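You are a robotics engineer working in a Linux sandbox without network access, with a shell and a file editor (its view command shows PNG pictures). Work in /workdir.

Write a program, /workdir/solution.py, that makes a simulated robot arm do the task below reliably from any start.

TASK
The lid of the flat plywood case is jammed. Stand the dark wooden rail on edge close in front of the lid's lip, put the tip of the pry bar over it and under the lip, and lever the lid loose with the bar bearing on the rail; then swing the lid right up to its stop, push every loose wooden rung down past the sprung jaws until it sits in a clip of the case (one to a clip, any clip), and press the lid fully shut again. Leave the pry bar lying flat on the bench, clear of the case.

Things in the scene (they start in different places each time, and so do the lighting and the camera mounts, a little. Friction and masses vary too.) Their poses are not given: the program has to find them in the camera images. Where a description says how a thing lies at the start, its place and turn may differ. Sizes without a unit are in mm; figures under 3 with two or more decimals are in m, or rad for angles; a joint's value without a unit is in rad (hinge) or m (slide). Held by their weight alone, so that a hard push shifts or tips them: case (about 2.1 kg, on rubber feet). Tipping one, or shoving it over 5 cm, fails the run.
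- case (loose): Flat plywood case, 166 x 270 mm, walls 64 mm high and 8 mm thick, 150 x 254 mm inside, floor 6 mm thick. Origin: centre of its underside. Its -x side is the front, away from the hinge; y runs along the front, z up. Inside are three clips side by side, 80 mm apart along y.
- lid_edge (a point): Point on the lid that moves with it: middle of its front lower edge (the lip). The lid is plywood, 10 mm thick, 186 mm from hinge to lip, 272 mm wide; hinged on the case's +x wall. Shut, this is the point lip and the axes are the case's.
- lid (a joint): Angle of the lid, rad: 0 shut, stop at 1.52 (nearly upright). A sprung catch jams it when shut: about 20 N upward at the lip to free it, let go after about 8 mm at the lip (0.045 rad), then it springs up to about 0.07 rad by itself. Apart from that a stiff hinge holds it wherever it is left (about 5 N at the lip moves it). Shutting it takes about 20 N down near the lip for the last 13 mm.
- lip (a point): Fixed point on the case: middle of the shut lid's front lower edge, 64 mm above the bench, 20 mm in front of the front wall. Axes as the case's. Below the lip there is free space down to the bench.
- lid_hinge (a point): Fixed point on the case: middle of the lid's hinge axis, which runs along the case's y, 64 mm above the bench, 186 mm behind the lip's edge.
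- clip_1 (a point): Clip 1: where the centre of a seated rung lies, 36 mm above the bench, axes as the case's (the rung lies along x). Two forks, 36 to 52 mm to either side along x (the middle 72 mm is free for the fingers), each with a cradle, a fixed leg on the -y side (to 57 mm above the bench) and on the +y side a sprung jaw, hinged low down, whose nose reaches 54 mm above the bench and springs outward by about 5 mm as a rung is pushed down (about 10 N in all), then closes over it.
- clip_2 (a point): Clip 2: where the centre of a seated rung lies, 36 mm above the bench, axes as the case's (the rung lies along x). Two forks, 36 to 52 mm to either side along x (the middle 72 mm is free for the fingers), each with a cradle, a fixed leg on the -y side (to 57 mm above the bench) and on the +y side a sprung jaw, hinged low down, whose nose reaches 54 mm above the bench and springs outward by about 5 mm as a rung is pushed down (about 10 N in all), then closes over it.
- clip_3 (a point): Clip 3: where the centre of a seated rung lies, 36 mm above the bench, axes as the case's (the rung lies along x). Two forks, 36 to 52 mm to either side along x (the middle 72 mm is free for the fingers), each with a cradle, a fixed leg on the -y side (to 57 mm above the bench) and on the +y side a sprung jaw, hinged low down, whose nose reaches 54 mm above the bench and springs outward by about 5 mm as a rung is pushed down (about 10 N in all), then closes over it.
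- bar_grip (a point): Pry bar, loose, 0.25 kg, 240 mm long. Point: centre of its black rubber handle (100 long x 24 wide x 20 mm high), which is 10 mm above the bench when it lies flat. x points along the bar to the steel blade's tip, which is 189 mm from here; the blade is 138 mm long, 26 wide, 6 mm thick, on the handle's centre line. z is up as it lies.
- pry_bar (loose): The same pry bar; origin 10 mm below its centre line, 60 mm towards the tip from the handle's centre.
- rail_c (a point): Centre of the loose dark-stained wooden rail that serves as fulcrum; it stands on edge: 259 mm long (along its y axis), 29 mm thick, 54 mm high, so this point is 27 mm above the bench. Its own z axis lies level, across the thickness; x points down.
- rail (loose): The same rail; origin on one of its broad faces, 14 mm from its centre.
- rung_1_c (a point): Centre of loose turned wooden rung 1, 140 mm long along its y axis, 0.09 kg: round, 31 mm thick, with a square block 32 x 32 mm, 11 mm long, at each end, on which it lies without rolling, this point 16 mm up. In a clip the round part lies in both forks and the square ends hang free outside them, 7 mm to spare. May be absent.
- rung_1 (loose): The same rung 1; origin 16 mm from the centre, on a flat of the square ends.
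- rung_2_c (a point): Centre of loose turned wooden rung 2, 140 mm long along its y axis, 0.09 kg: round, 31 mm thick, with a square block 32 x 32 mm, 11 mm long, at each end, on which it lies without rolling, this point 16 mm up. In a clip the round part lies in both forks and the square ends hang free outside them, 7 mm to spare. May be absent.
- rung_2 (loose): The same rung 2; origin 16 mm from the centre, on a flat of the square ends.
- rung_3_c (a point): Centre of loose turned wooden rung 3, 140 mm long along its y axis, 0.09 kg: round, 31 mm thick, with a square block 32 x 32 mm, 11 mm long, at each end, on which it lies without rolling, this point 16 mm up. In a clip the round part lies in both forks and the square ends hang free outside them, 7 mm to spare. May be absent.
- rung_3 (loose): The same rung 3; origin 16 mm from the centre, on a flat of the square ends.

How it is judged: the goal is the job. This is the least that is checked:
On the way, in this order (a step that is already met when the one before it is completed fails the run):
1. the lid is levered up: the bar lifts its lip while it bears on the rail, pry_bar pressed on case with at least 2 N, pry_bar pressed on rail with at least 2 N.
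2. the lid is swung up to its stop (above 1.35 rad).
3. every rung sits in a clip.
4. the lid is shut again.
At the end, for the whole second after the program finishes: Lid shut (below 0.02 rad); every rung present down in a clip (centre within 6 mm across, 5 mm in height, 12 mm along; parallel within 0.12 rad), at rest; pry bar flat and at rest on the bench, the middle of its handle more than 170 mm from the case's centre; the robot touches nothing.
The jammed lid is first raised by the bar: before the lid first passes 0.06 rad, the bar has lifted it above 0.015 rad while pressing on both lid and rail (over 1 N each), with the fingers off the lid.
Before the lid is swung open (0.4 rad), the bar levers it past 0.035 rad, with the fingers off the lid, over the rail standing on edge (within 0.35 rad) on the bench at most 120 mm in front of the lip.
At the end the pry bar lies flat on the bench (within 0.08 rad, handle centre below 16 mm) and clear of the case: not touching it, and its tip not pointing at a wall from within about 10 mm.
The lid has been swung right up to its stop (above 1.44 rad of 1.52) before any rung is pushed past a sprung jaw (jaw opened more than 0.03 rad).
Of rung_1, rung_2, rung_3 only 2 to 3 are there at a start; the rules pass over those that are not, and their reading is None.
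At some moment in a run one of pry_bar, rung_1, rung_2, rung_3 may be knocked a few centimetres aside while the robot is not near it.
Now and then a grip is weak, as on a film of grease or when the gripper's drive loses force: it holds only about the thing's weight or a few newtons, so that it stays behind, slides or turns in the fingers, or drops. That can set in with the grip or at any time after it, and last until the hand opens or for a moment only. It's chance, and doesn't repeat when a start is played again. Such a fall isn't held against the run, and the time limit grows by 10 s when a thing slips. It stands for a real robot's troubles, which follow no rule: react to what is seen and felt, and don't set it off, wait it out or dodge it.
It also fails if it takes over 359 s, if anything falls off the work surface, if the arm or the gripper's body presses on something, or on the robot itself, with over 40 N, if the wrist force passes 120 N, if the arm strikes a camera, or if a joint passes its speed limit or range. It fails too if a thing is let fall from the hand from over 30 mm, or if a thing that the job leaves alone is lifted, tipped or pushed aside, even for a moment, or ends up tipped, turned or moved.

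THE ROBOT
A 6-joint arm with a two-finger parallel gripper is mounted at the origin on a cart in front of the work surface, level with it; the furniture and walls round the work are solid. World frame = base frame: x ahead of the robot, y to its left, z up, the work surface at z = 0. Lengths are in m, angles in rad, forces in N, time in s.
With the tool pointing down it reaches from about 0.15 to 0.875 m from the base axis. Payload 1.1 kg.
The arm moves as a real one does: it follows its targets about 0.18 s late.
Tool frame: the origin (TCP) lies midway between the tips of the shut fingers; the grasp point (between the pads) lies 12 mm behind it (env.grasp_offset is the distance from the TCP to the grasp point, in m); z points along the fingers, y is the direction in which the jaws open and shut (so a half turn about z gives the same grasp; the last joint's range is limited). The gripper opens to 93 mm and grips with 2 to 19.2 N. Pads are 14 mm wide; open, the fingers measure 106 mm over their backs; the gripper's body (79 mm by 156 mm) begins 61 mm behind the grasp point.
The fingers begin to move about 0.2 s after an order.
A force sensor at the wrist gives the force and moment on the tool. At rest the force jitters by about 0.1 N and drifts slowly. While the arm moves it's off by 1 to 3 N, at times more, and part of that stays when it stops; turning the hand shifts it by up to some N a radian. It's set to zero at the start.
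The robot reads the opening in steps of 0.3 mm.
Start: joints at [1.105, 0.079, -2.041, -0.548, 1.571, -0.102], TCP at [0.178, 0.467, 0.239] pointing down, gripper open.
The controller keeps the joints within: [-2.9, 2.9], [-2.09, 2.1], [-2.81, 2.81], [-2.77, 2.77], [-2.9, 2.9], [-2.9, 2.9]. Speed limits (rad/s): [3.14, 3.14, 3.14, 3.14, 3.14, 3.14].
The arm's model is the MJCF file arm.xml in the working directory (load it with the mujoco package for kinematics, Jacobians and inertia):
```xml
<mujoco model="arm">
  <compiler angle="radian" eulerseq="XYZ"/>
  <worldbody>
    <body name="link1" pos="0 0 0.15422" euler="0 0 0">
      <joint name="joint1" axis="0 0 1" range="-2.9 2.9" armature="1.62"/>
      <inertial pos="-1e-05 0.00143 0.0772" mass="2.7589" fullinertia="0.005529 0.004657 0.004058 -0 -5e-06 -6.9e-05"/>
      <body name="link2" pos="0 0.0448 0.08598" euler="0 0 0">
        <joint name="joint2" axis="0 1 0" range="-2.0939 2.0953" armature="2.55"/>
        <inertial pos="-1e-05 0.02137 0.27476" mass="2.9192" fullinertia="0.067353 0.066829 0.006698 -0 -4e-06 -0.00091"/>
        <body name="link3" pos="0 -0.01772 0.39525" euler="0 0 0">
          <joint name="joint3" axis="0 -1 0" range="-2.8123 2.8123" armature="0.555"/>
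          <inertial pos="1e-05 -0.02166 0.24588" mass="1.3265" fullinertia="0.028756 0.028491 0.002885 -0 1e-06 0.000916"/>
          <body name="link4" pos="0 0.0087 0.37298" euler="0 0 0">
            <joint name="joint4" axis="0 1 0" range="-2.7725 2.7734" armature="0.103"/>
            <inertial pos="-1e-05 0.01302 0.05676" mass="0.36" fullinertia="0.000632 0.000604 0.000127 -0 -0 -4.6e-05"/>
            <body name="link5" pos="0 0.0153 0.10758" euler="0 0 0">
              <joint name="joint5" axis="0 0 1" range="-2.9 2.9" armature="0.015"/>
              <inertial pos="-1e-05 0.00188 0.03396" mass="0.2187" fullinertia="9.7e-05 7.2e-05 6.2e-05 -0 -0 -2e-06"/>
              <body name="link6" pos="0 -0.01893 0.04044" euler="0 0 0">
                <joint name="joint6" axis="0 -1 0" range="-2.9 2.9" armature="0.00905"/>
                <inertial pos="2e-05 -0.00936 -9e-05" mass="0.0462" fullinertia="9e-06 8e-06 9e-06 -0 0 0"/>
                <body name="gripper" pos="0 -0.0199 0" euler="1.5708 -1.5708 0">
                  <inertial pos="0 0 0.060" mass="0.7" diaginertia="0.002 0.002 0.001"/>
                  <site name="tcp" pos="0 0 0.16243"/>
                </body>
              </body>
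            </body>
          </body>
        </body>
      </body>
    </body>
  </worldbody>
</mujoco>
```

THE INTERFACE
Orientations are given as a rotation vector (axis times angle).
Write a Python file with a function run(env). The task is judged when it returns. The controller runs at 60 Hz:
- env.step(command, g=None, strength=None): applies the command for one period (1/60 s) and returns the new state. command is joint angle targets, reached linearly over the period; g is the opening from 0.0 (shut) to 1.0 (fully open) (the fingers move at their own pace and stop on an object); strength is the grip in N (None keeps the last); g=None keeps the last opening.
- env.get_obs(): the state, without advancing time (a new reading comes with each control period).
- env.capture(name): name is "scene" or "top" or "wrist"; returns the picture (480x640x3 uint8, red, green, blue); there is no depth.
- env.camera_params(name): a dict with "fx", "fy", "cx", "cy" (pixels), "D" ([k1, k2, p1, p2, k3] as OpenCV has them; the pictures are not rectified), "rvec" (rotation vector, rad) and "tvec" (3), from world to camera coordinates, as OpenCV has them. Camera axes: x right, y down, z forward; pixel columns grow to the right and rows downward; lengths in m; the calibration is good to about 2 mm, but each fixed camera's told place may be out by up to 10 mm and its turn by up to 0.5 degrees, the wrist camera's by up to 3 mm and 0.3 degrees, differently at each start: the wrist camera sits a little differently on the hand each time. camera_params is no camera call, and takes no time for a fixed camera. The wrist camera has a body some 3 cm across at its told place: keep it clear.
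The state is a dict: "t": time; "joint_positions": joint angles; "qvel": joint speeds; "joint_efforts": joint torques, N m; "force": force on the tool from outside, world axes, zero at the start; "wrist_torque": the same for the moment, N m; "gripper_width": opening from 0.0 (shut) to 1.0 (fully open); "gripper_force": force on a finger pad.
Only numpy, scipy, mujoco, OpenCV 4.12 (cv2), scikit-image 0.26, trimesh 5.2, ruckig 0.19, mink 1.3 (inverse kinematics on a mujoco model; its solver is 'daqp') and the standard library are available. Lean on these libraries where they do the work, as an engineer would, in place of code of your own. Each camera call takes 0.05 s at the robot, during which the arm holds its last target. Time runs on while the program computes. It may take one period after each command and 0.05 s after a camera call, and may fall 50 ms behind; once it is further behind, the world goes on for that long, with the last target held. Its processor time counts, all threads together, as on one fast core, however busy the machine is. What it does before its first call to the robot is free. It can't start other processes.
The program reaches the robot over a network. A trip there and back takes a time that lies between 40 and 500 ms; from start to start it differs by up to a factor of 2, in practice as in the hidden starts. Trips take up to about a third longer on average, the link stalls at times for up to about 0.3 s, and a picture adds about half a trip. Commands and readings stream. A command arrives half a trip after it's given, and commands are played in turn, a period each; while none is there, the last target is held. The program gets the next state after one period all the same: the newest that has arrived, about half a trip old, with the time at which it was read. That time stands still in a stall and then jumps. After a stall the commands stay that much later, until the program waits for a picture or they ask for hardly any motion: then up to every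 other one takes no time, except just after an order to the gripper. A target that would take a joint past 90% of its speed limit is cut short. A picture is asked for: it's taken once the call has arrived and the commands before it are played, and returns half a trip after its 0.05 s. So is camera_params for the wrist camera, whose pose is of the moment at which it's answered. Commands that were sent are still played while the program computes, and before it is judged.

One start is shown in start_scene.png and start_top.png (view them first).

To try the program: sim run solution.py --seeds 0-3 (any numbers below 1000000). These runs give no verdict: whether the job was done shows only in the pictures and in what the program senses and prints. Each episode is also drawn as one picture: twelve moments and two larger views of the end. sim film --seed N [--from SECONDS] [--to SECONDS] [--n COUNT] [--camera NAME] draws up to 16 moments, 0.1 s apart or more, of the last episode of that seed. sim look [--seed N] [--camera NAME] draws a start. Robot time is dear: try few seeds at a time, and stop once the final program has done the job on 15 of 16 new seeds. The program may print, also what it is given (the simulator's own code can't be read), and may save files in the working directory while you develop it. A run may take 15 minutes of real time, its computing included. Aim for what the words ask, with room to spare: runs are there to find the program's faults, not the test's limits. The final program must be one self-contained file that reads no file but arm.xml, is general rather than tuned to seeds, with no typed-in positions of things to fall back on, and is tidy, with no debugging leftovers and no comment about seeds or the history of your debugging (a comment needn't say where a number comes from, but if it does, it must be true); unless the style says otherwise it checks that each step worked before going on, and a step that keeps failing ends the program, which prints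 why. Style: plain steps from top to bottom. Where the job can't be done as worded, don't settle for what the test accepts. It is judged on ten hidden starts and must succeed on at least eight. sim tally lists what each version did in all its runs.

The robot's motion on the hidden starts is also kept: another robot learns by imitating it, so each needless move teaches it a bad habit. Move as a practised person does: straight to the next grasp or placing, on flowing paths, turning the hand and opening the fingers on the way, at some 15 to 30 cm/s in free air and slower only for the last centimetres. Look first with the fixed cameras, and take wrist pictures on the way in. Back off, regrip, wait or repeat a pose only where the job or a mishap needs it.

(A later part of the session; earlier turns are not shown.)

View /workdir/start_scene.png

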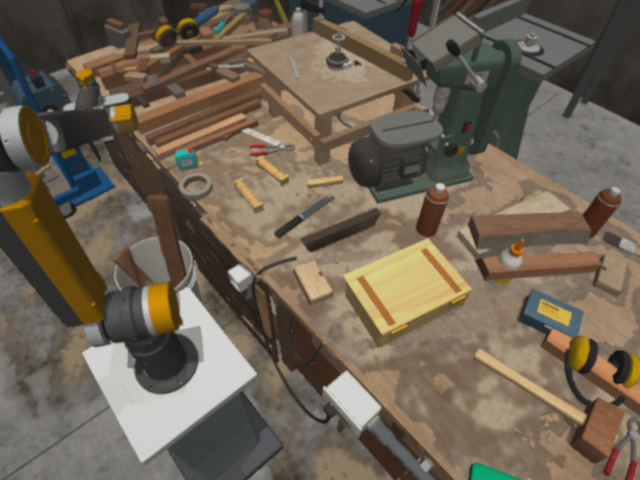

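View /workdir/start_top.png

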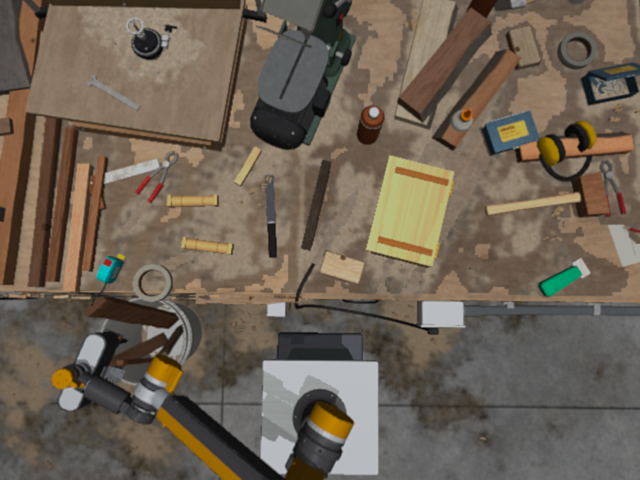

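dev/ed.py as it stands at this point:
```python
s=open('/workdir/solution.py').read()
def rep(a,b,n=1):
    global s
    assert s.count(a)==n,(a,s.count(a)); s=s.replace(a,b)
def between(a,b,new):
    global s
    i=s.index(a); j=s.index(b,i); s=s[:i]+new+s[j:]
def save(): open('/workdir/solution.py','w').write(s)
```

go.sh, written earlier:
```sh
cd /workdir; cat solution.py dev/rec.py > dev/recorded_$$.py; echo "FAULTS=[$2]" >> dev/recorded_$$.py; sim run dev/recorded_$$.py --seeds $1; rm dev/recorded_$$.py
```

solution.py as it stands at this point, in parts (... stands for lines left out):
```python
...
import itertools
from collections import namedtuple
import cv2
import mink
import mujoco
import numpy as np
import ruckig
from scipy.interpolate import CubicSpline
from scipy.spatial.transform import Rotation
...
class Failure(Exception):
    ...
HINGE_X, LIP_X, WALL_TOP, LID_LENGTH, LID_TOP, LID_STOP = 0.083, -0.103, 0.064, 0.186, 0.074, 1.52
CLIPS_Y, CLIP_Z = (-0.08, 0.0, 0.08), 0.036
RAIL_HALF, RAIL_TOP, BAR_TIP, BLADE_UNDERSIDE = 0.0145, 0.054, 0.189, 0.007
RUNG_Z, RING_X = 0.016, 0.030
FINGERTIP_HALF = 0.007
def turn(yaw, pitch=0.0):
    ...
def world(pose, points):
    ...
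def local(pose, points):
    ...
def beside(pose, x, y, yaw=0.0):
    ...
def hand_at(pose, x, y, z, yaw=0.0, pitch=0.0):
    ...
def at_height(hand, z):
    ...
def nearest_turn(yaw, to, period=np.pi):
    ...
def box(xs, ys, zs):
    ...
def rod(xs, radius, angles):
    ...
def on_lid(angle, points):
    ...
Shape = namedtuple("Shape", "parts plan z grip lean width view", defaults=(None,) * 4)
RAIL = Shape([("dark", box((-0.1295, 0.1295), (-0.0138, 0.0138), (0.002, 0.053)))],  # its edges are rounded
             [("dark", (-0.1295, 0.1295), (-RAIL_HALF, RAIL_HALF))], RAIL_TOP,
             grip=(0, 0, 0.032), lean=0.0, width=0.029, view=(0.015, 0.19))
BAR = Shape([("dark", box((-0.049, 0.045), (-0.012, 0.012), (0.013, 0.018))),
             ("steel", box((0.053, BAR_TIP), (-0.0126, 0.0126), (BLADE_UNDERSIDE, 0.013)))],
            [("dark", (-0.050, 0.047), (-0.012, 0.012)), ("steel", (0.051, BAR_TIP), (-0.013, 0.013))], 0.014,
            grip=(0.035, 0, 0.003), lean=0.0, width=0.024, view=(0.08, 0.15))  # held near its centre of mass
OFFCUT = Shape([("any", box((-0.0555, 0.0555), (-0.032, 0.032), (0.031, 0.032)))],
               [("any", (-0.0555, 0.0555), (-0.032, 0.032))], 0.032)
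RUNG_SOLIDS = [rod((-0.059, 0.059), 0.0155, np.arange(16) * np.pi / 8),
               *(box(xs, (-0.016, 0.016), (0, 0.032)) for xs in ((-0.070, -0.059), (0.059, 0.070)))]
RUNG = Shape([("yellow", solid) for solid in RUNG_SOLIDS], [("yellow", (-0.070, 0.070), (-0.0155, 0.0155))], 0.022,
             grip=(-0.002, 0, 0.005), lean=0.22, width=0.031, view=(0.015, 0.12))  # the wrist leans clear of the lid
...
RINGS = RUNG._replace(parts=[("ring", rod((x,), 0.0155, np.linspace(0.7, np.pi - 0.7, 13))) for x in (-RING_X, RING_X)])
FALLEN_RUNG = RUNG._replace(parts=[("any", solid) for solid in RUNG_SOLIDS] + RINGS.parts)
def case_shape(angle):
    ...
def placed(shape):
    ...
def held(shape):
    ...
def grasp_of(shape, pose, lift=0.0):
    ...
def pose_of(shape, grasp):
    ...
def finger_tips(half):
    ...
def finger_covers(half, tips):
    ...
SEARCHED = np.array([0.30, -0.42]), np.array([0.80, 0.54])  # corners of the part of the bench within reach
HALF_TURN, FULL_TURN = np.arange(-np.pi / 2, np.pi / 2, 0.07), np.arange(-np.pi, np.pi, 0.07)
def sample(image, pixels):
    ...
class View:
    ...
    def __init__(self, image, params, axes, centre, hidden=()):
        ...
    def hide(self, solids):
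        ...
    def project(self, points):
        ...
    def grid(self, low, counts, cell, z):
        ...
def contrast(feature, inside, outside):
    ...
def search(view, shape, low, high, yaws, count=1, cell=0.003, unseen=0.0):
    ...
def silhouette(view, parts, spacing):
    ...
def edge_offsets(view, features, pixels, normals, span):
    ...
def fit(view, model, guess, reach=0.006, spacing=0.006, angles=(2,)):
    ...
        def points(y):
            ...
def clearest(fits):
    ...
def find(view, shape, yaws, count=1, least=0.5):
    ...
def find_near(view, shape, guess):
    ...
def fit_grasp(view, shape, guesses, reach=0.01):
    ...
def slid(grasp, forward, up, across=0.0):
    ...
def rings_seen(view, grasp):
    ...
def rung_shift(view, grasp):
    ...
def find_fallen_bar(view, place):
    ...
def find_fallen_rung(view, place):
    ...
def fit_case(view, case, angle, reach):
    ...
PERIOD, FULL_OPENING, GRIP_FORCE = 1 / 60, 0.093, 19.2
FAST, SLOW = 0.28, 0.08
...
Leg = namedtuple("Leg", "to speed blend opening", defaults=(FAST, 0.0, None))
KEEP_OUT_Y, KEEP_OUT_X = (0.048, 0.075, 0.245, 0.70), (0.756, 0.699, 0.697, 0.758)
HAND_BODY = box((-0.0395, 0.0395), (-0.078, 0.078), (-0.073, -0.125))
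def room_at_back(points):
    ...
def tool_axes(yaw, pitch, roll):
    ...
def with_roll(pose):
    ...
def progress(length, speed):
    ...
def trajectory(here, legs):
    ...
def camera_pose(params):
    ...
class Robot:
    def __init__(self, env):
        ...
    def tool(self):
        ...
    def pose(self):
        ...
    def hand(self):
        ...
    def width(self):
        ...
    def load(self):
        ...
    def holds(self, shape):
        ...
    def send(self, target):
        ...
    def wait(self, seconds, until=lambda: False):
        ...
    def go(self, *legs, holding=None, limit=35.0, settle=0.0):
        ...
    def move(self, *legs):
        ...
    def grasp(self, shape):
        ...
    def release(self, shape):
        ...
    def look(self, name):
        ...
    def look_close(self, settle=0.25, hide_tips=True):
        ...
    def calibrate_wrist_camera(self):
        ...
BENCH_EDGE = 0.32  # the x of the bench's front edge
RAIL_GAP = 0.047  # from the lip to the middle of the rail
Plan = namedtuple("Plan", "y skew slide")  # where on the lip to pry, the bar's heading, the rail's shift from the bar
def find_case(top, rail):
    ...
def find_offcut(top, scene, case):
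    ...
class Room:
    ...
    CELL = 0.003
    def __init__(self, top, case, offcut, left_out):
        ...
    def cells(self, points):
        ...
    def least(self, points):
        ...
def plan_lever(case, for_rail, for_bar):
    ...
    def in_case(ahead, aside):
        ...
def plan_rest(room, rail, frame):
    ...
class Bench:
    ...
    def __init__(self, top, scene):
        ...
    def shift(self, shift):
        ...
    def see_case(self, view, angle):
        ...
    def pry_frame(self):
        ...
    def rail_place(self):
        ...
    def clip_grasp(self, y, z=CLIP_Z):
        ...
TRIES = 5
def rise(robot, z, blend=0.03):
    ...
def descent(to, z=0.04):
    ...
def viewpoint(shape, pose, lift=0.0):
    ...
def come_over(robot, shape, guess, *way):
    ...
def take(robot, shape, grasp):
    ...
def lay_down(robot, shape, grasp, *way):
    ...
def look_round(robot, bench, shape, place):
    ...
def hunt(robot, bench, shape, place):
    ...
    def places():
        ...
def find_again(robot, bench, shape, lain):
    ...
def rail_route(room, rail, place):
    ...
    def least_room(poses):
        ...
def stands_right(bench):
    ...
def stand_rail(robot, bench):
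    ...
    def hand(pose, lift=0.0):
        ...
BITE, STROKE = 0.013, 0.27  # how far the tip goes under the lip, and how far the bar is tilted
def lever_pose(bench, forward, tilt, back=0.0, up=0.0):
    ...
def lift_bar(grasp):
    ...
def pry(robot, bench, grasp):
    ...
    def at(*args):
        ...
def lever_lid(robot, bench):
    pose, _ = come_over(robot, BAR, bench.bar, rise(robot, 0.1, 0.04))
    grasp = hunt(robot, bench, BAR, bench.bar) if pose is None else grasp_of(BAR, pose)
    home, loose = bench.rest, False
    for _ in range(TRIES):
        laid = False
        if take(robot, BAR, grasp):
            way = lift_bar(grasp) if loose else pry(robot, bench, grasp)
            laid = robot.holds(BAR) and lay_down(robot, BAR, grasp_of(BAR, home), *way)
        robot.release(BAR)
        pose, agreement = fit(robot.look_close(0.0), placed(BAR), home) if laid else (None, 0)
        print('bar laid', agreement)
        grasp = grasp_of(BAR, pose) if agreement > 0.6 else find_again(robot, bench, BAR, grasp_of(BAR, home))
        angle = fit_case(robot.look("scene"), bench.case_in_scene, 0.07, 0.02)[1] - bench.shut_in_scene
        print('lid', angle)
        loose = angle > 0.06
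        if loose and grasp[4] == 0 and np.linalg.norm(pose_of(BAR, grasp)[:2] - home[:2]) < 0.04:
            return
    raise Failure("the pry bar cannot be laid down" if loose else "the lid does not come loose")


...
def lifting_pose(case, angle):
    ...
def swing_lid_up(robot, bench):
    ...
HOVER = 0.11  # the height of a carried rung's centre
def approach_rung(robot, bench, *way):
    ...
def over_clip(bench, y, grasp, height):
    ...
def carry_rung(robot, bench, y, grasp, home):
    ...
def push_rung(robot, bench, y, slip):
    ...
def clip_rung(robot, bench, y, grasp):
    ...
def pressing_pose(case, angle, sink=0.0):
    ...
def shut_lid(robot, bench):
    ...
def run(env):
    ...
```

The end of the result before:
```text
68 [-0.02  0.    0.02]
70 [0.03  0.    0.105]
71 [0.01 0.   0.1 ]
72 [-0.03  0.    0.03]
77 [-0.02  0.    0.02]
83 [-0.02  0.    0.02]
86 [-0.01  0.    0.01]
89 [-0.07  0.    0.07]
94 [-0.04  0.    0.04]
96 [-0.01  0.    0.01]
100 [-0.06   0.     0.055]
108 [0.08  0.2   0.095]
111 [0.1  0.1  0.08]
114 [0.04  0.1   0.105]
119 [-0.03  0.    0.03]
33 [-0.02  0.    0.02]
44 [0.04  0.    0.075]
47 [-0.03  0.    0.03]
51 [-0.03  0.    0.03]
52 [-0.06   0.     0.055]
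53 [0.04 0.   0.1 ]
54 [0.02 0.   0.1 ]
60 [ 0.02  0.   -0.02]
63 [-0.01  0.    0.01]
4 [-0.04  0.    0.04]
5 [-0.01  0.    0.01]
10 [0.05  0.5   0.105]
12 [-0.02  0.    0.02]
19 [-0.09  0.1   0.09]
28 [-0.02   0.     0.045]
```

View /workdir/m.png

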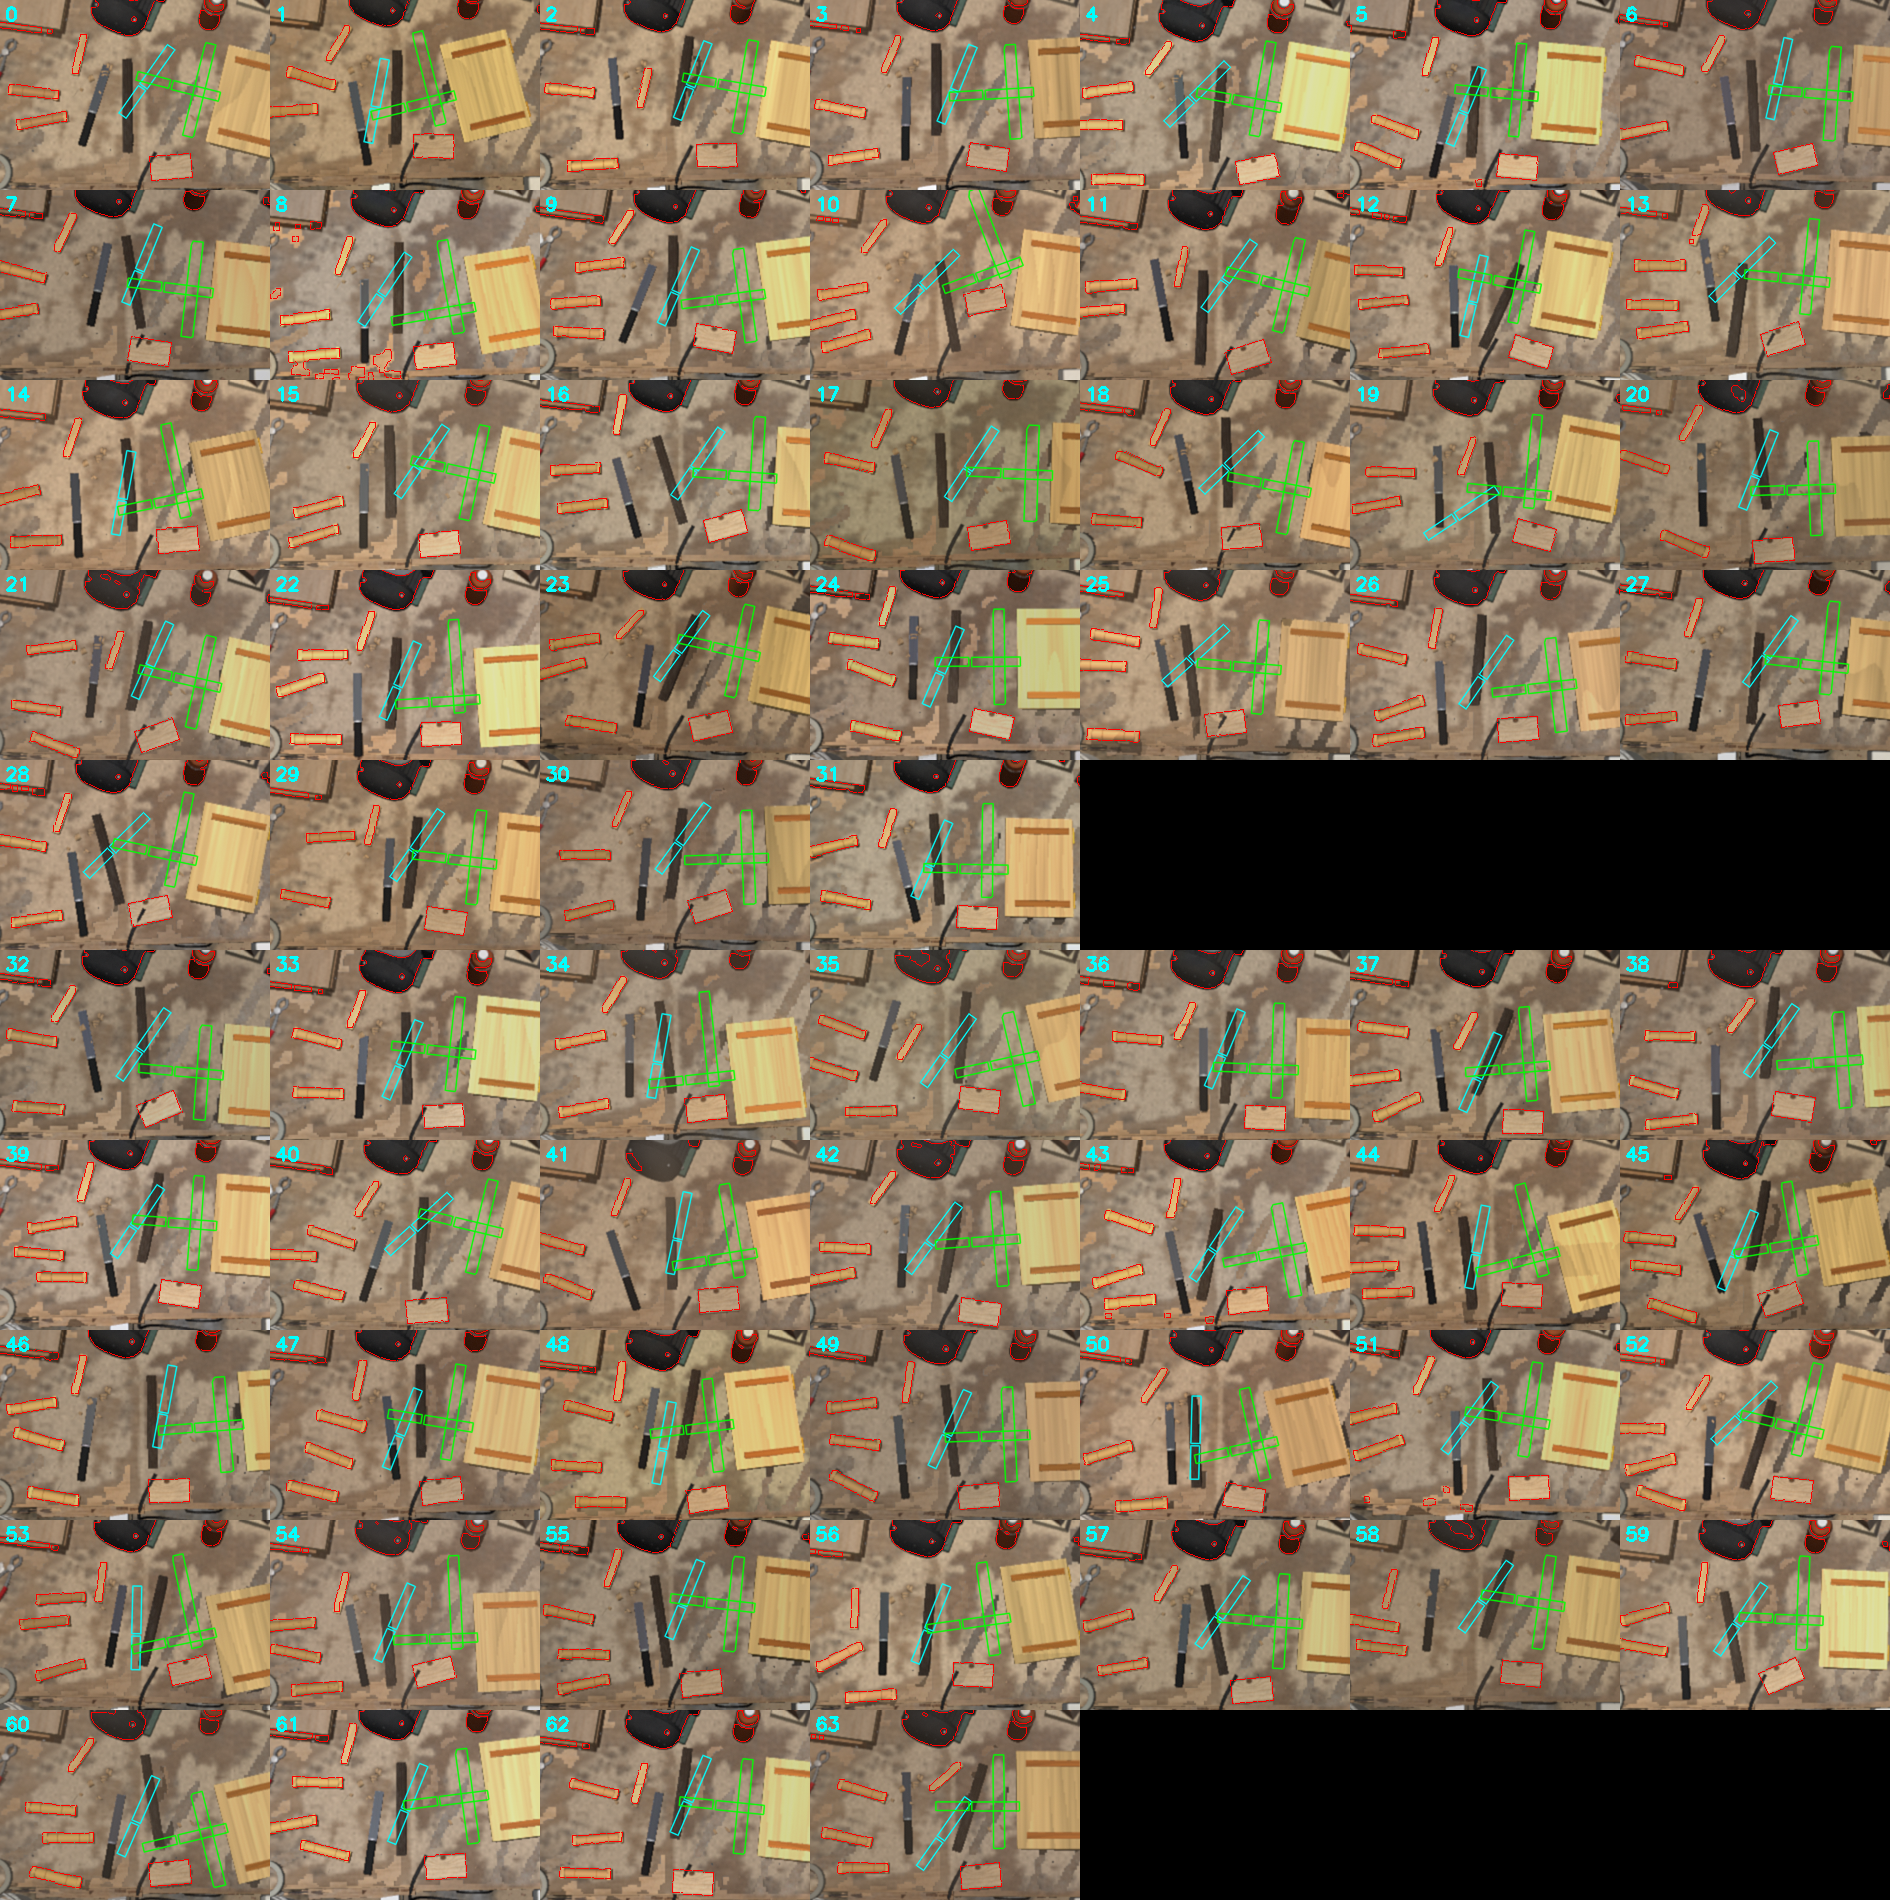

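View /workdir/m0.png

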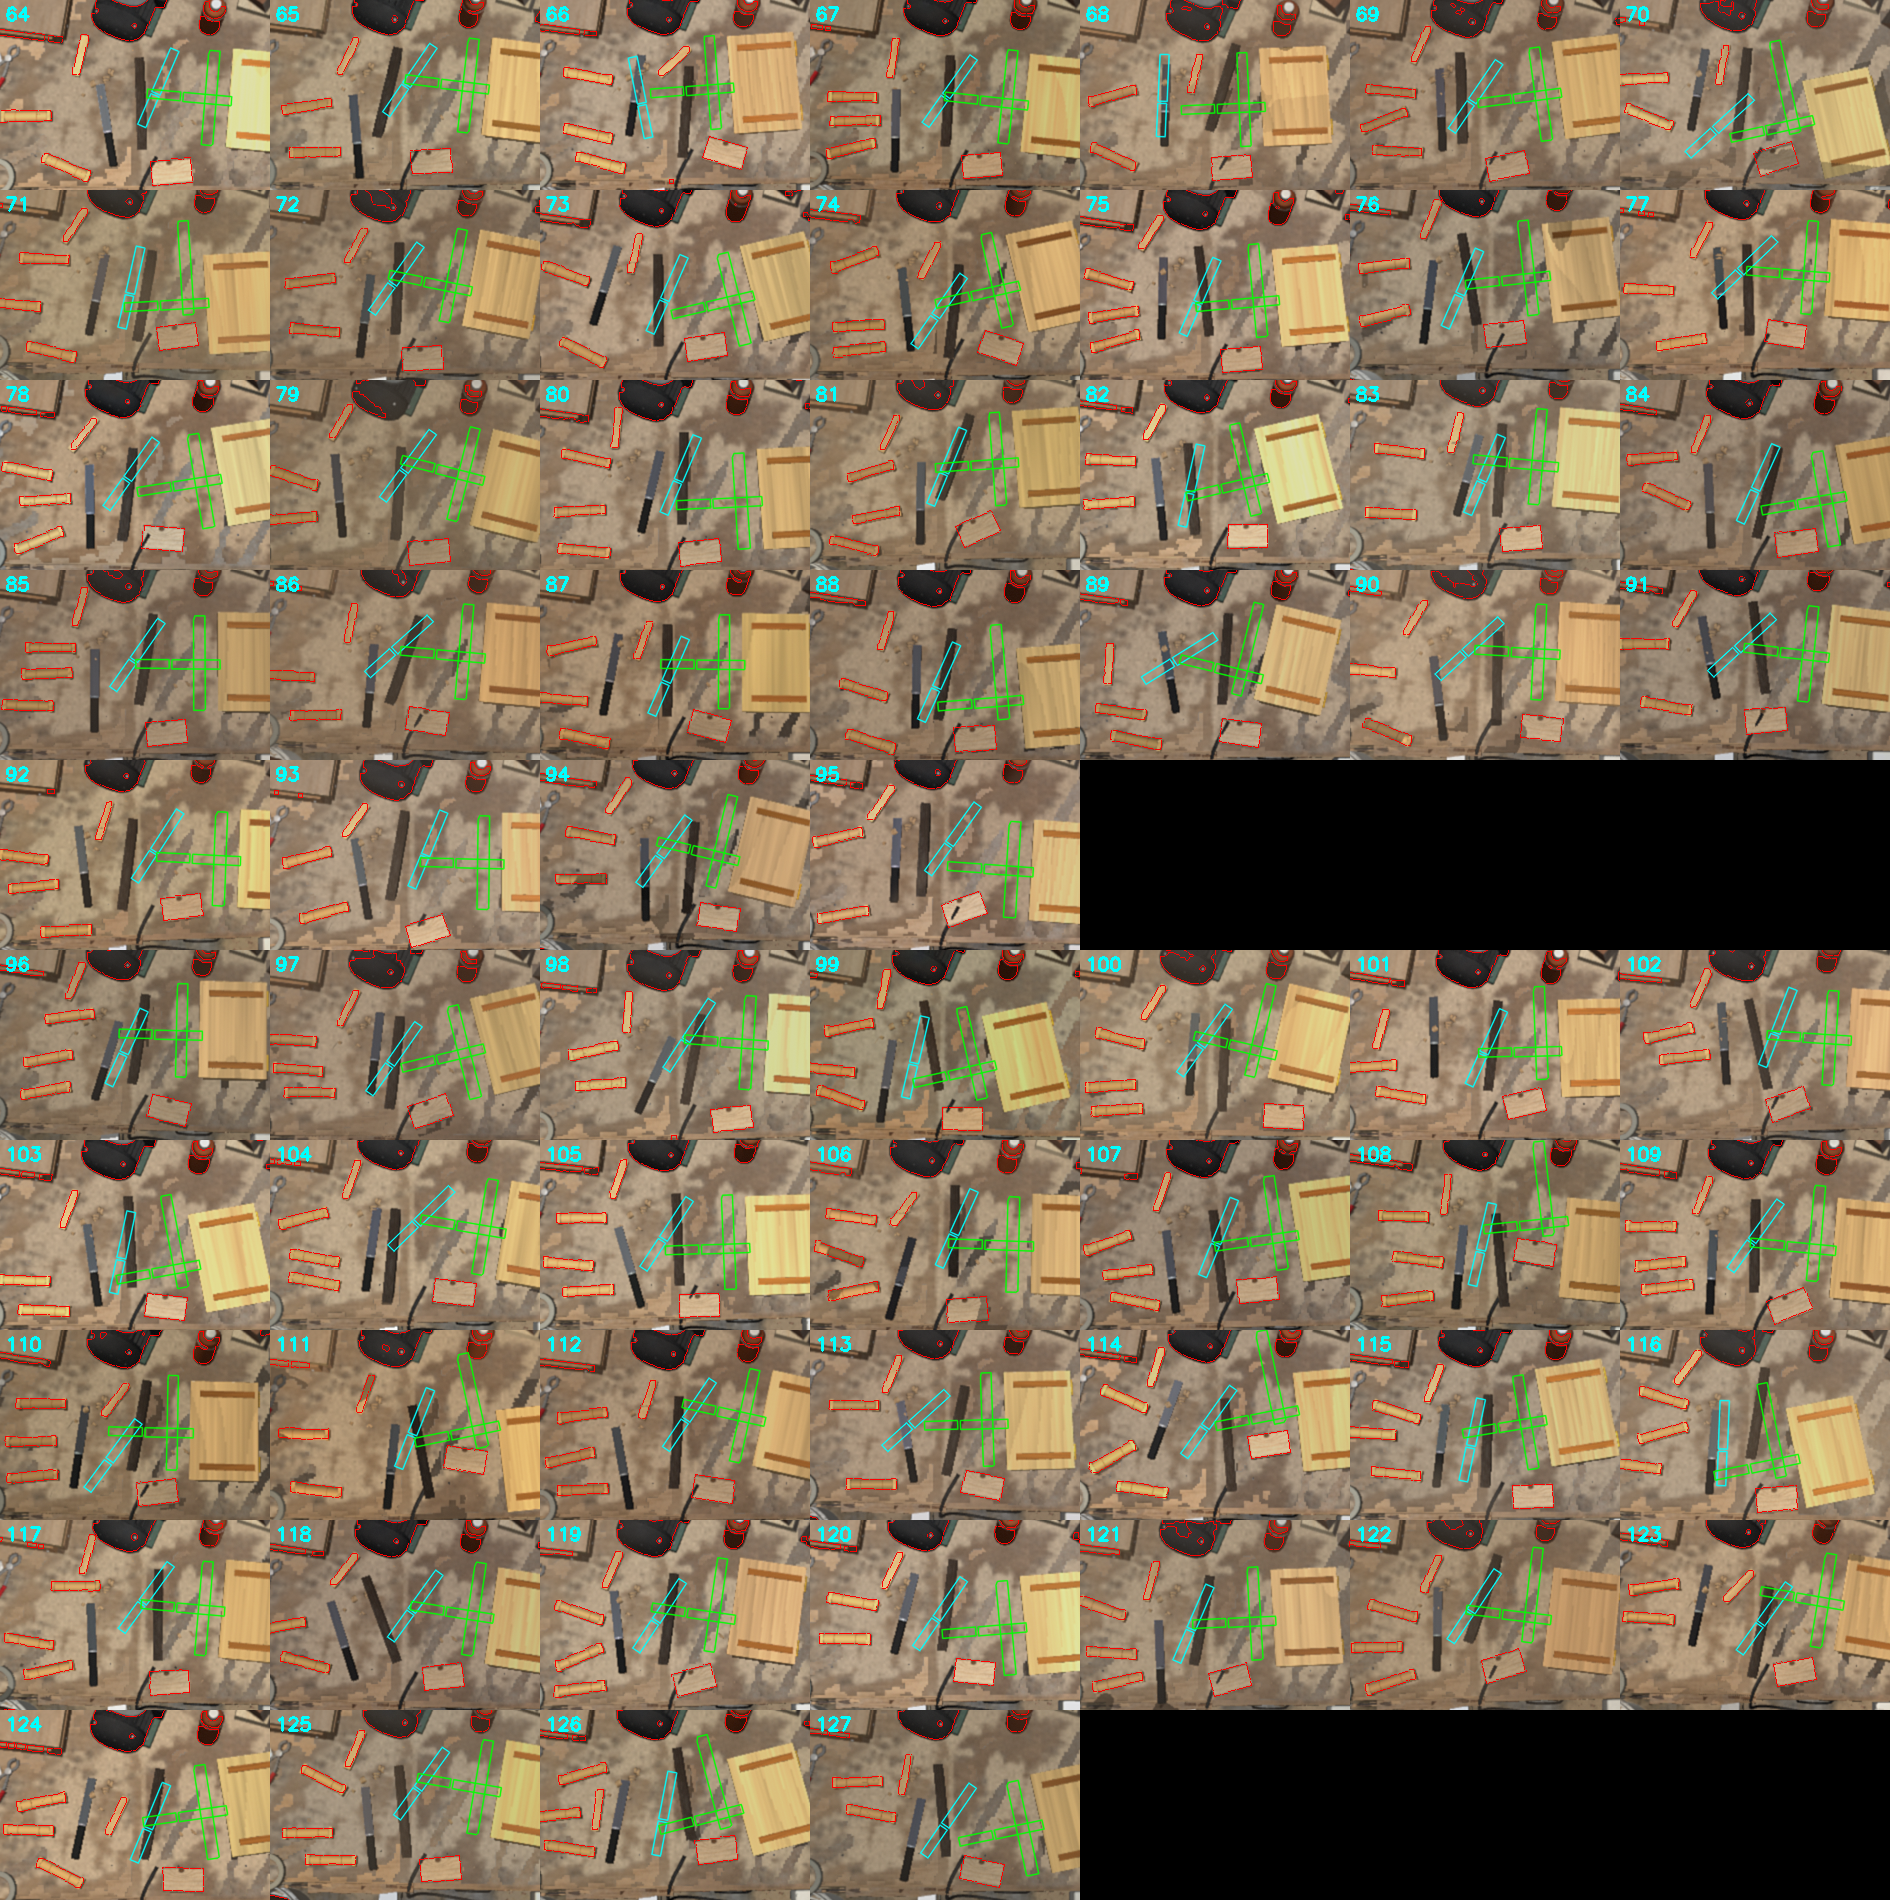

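```bash
cd /workdir && python - <<'E'
import sys; sys.path.insert(0,'dev')
from ed import *
between("    home, loose = bench.rest, False\n","    raise Failure(\"the pry bar cannot",'''    rest, loose = grasp_of(BAR, bench.rest), False
    for _ in range(TRIES):
        laid = False
        if take(robot, BAR, grasp):
            way = lift_bar(grasp) if loose else pry(robot, bench, grasp)
            laid = robot.holds(BAR) and lay_down(robot, BAR, rest, *way)
        robot.release(BAR)
        pose, agreement = fit(robot.look_close(0.0), placed(BAR), bench.rest) if laid else (None, 0)
        print('bar laid', agreement)
        grasp = grasp_of(BAR, pose) if agreement > 0.6 else find_again(robot, bench, BAR, rest if laid else grasp)
        angle = fit_case(robot.look("scene"), bench.case_in_scene, 0.07, 0.02)[1] - bench.shut_in_scene
        print('lid', angle)
        loose = angle > 0.06
        if loose and grasp[4] == 0 and np.linalg.norm((grasp - rest)[:3]) < 0.03:
            return
''')
save()
E
sh dev/go.sh 6 "('carry_rung',2,1.9,'drop')" > o1.txt 2>&1 &
sh dev/go.sh 116 "" > o2.txt 2>&1 &
sh dev/go.sh 89 "" > o3.txt 2>&1 &
wait; tail -n 60 o1.txt o2.txt o3.txt;  sim tally | tail -4
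```

```text
==> o1.txt <==
seed 6: ran (59.46 s, 0.45 s of it while the program computed)
  peaks (forces smoothed over 0.04 s; joint_speed as a share of its limit): {'wrist_N': 12.32, 'joint_speed': 0.57}
  printed:
    1.1 Plan(y=np.float64(0.0), skew=np.float64(0.0), slide=np.float64(0.0)) [ 0.5569 -0.3098 -1.6283] 2
    8.1 rail [ 0.      0.0003 -0.0011] 1.0
    8.1 case [ 0.0001  0.0015 -0.0073] 1.0
    14.7 bar slip [-0.0001 -0.0014 -0.0199]
    20.7 bar laid 0.9068689164125694
    20.9 lid 0.0926795317848463
    29.5 lid 1.5042306845676314
    34.7 rung slip [ 0.0003 -0.0012  0.0002]
    34.7 case [-0.0015  0.0026 -0.0001] 0.995813628808776
    36.9 seat [ 0.0006 -0.0006  0.0003  0.      0.    ]
    43.0 seat None
    44.6 found [0.4493 0.3706 0.005  1.7863 0.22  ] [-0.1044  0.6778 -0.02    0.2806  0.    ]
    50.0 rung slip [ 0.0001 -0.0002  0.0003]
    50.0 case [-0.0008  0.0001 -0.0012] 1.0
    52.2 seat [-0.0001  0.0001  0.0003  0.      0.    ]
    56.7 pressed 0.07374189135459663 [-7.4559  2.0764  9.9329]
    58.0 lid -0.006017134984270183
    58.0 Done: 2 rungs are clipped in and the lid is shut.
    saved runs/43288.pkl
seed 6 drawn, picture: /workdir/pics/film_20_6.png
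1 run

==> o2.txt <==
seed 116: ran (69.62 s, 0.78 s of it while the program computed)
  peaks (forces smoothed over 0.04 s; joint_speed as a share of its limit): {'wrist_N': 18.75, 'joint_speed': 0.67}
  printed:
    1.4 Plan(y=np.float64(0.0), skew=np.float64(0.0), slide=np.float64(0.09000000000000001)) [ 0.5049 -0.1585 -1.35  ] 3
    8.3 rail [ 0.      0.0001 -0.0001] 1.0
    8.3 case [-0.0015 -0.0015 -0.0016] 1.0
    14.3 bar slip [-0.0009 -0.0022 -0.0414]
    17.2 bar laid 0
    20.6 lid 0.1042203475083488
    25.6 bar laid 0.9090909090909091
    25.9 lid 0.1063458249447618
    34.1 lid 1.5081287215516128
    39.0 rung slip [-0.002  -0.0085  0.0003]
    39.0 case [-0.001  -0.0009  0.0037] 1.0
    41.2 seat [ 0.0005 -0.0004  0.0003  0.      0.    ]
    49.1 rung slip [-0.0007 -0.0002  0.0002]
    49.1 case [ 0.0006  0.0012 -0.0054] 1.0
    51.5 seat [ 0.0009 -0.0003  0.0002  0.      0.    ]
    59.8 rung slip [-0.0007 -0.0003  0.0002]
    59.8 case [ 0.0003  0.0003 -0.0002] 1.0
    62.1 seat [0.     0.0002 0.0002 0.     0.    ]
    66.7 pressed 0.07368821894358377 [-8.3292  0.4556 12.814 ]
    68.1 lid -0.002298963508659293
    68.1 Done: 3 rungs are clipped in and the lid is shut.
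    saved runs/43558.pkl
seed 116 drawn, picture: /workdir/pics/film_19_116.png
1 run

==> o3.txt <==
seed 89: ran (52.5 s, 0.55 s of it while the program computed)
  peaks (forces smoothed over 0.04 s; joint_speed as a share of its limit): {'wrist_N': 13.14, 'joint_speed': 0.54}
  printed:
    1.2 Plan(y=np.float64(-0.07), skew=np.float64(0.0), slide=np.float64(0.07000000000000002)) [ 0.5858 -0.1748 -1.8116] 2
    8.0 rail [ 0.      0.0004 -0.    ] 1.0
    8.0 case [-0.0001 -0.0003 -0.0028] 1.0
    14.4 bar slip [-0.0001 -0.0018 -0.0296]
    20.1 bar laid 0.9061358766735724
    20.4 lid 0.09954569051385478
    28.4 lid 1.5122063872183014
    33.0 rung slip [0.0007 0.0003 0.0001]
    33.0 case [ 0.0017 -0.001   0.0059] 0.9848484848484849
    35.2 seat [-0.001  -0.0001  0.0009  0.      0.    ]
    43.0 rung slip [0.0007 0.0004 0.0001]
    43.0 case [-0.0003  0.0004 -0.0001] 1.0
    45.2 seat [ 0.0003 -0.0005  0.0009  0.      0.    ]
    49.7 pressed 0.07374031956369181 [-7.1969  0.2618  9.6854]
    51.0 lid -0.004748954648203223
    51.0 Done: 2 rungs are clipped in and the lid is shut.
    saved runs/42981.pkl
seed 89 drawn, picture: /workdir/pics/film_21_89.png
1 run
version 14, dev/recorded_6183.py: 1 runs, on seeds 5; peak wrist force 18 N, highest fall 15 mm, largest shift of a thing to be left alone 0 mm
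version 15, dev/recorded_6564.py: 2 runs, on seeds 89,116; peak wrist force 19 N, highest fall 1 mm, largest shift of a thing to be left alone 0 mm
version 16, dev/recorded_6563.py: 1 runs, on seeds 6; peak wrist force 12 N, highest fall 0 mm, largest shift of a thing to be left alone 0 mm
The program as it stands hasn't run.
```

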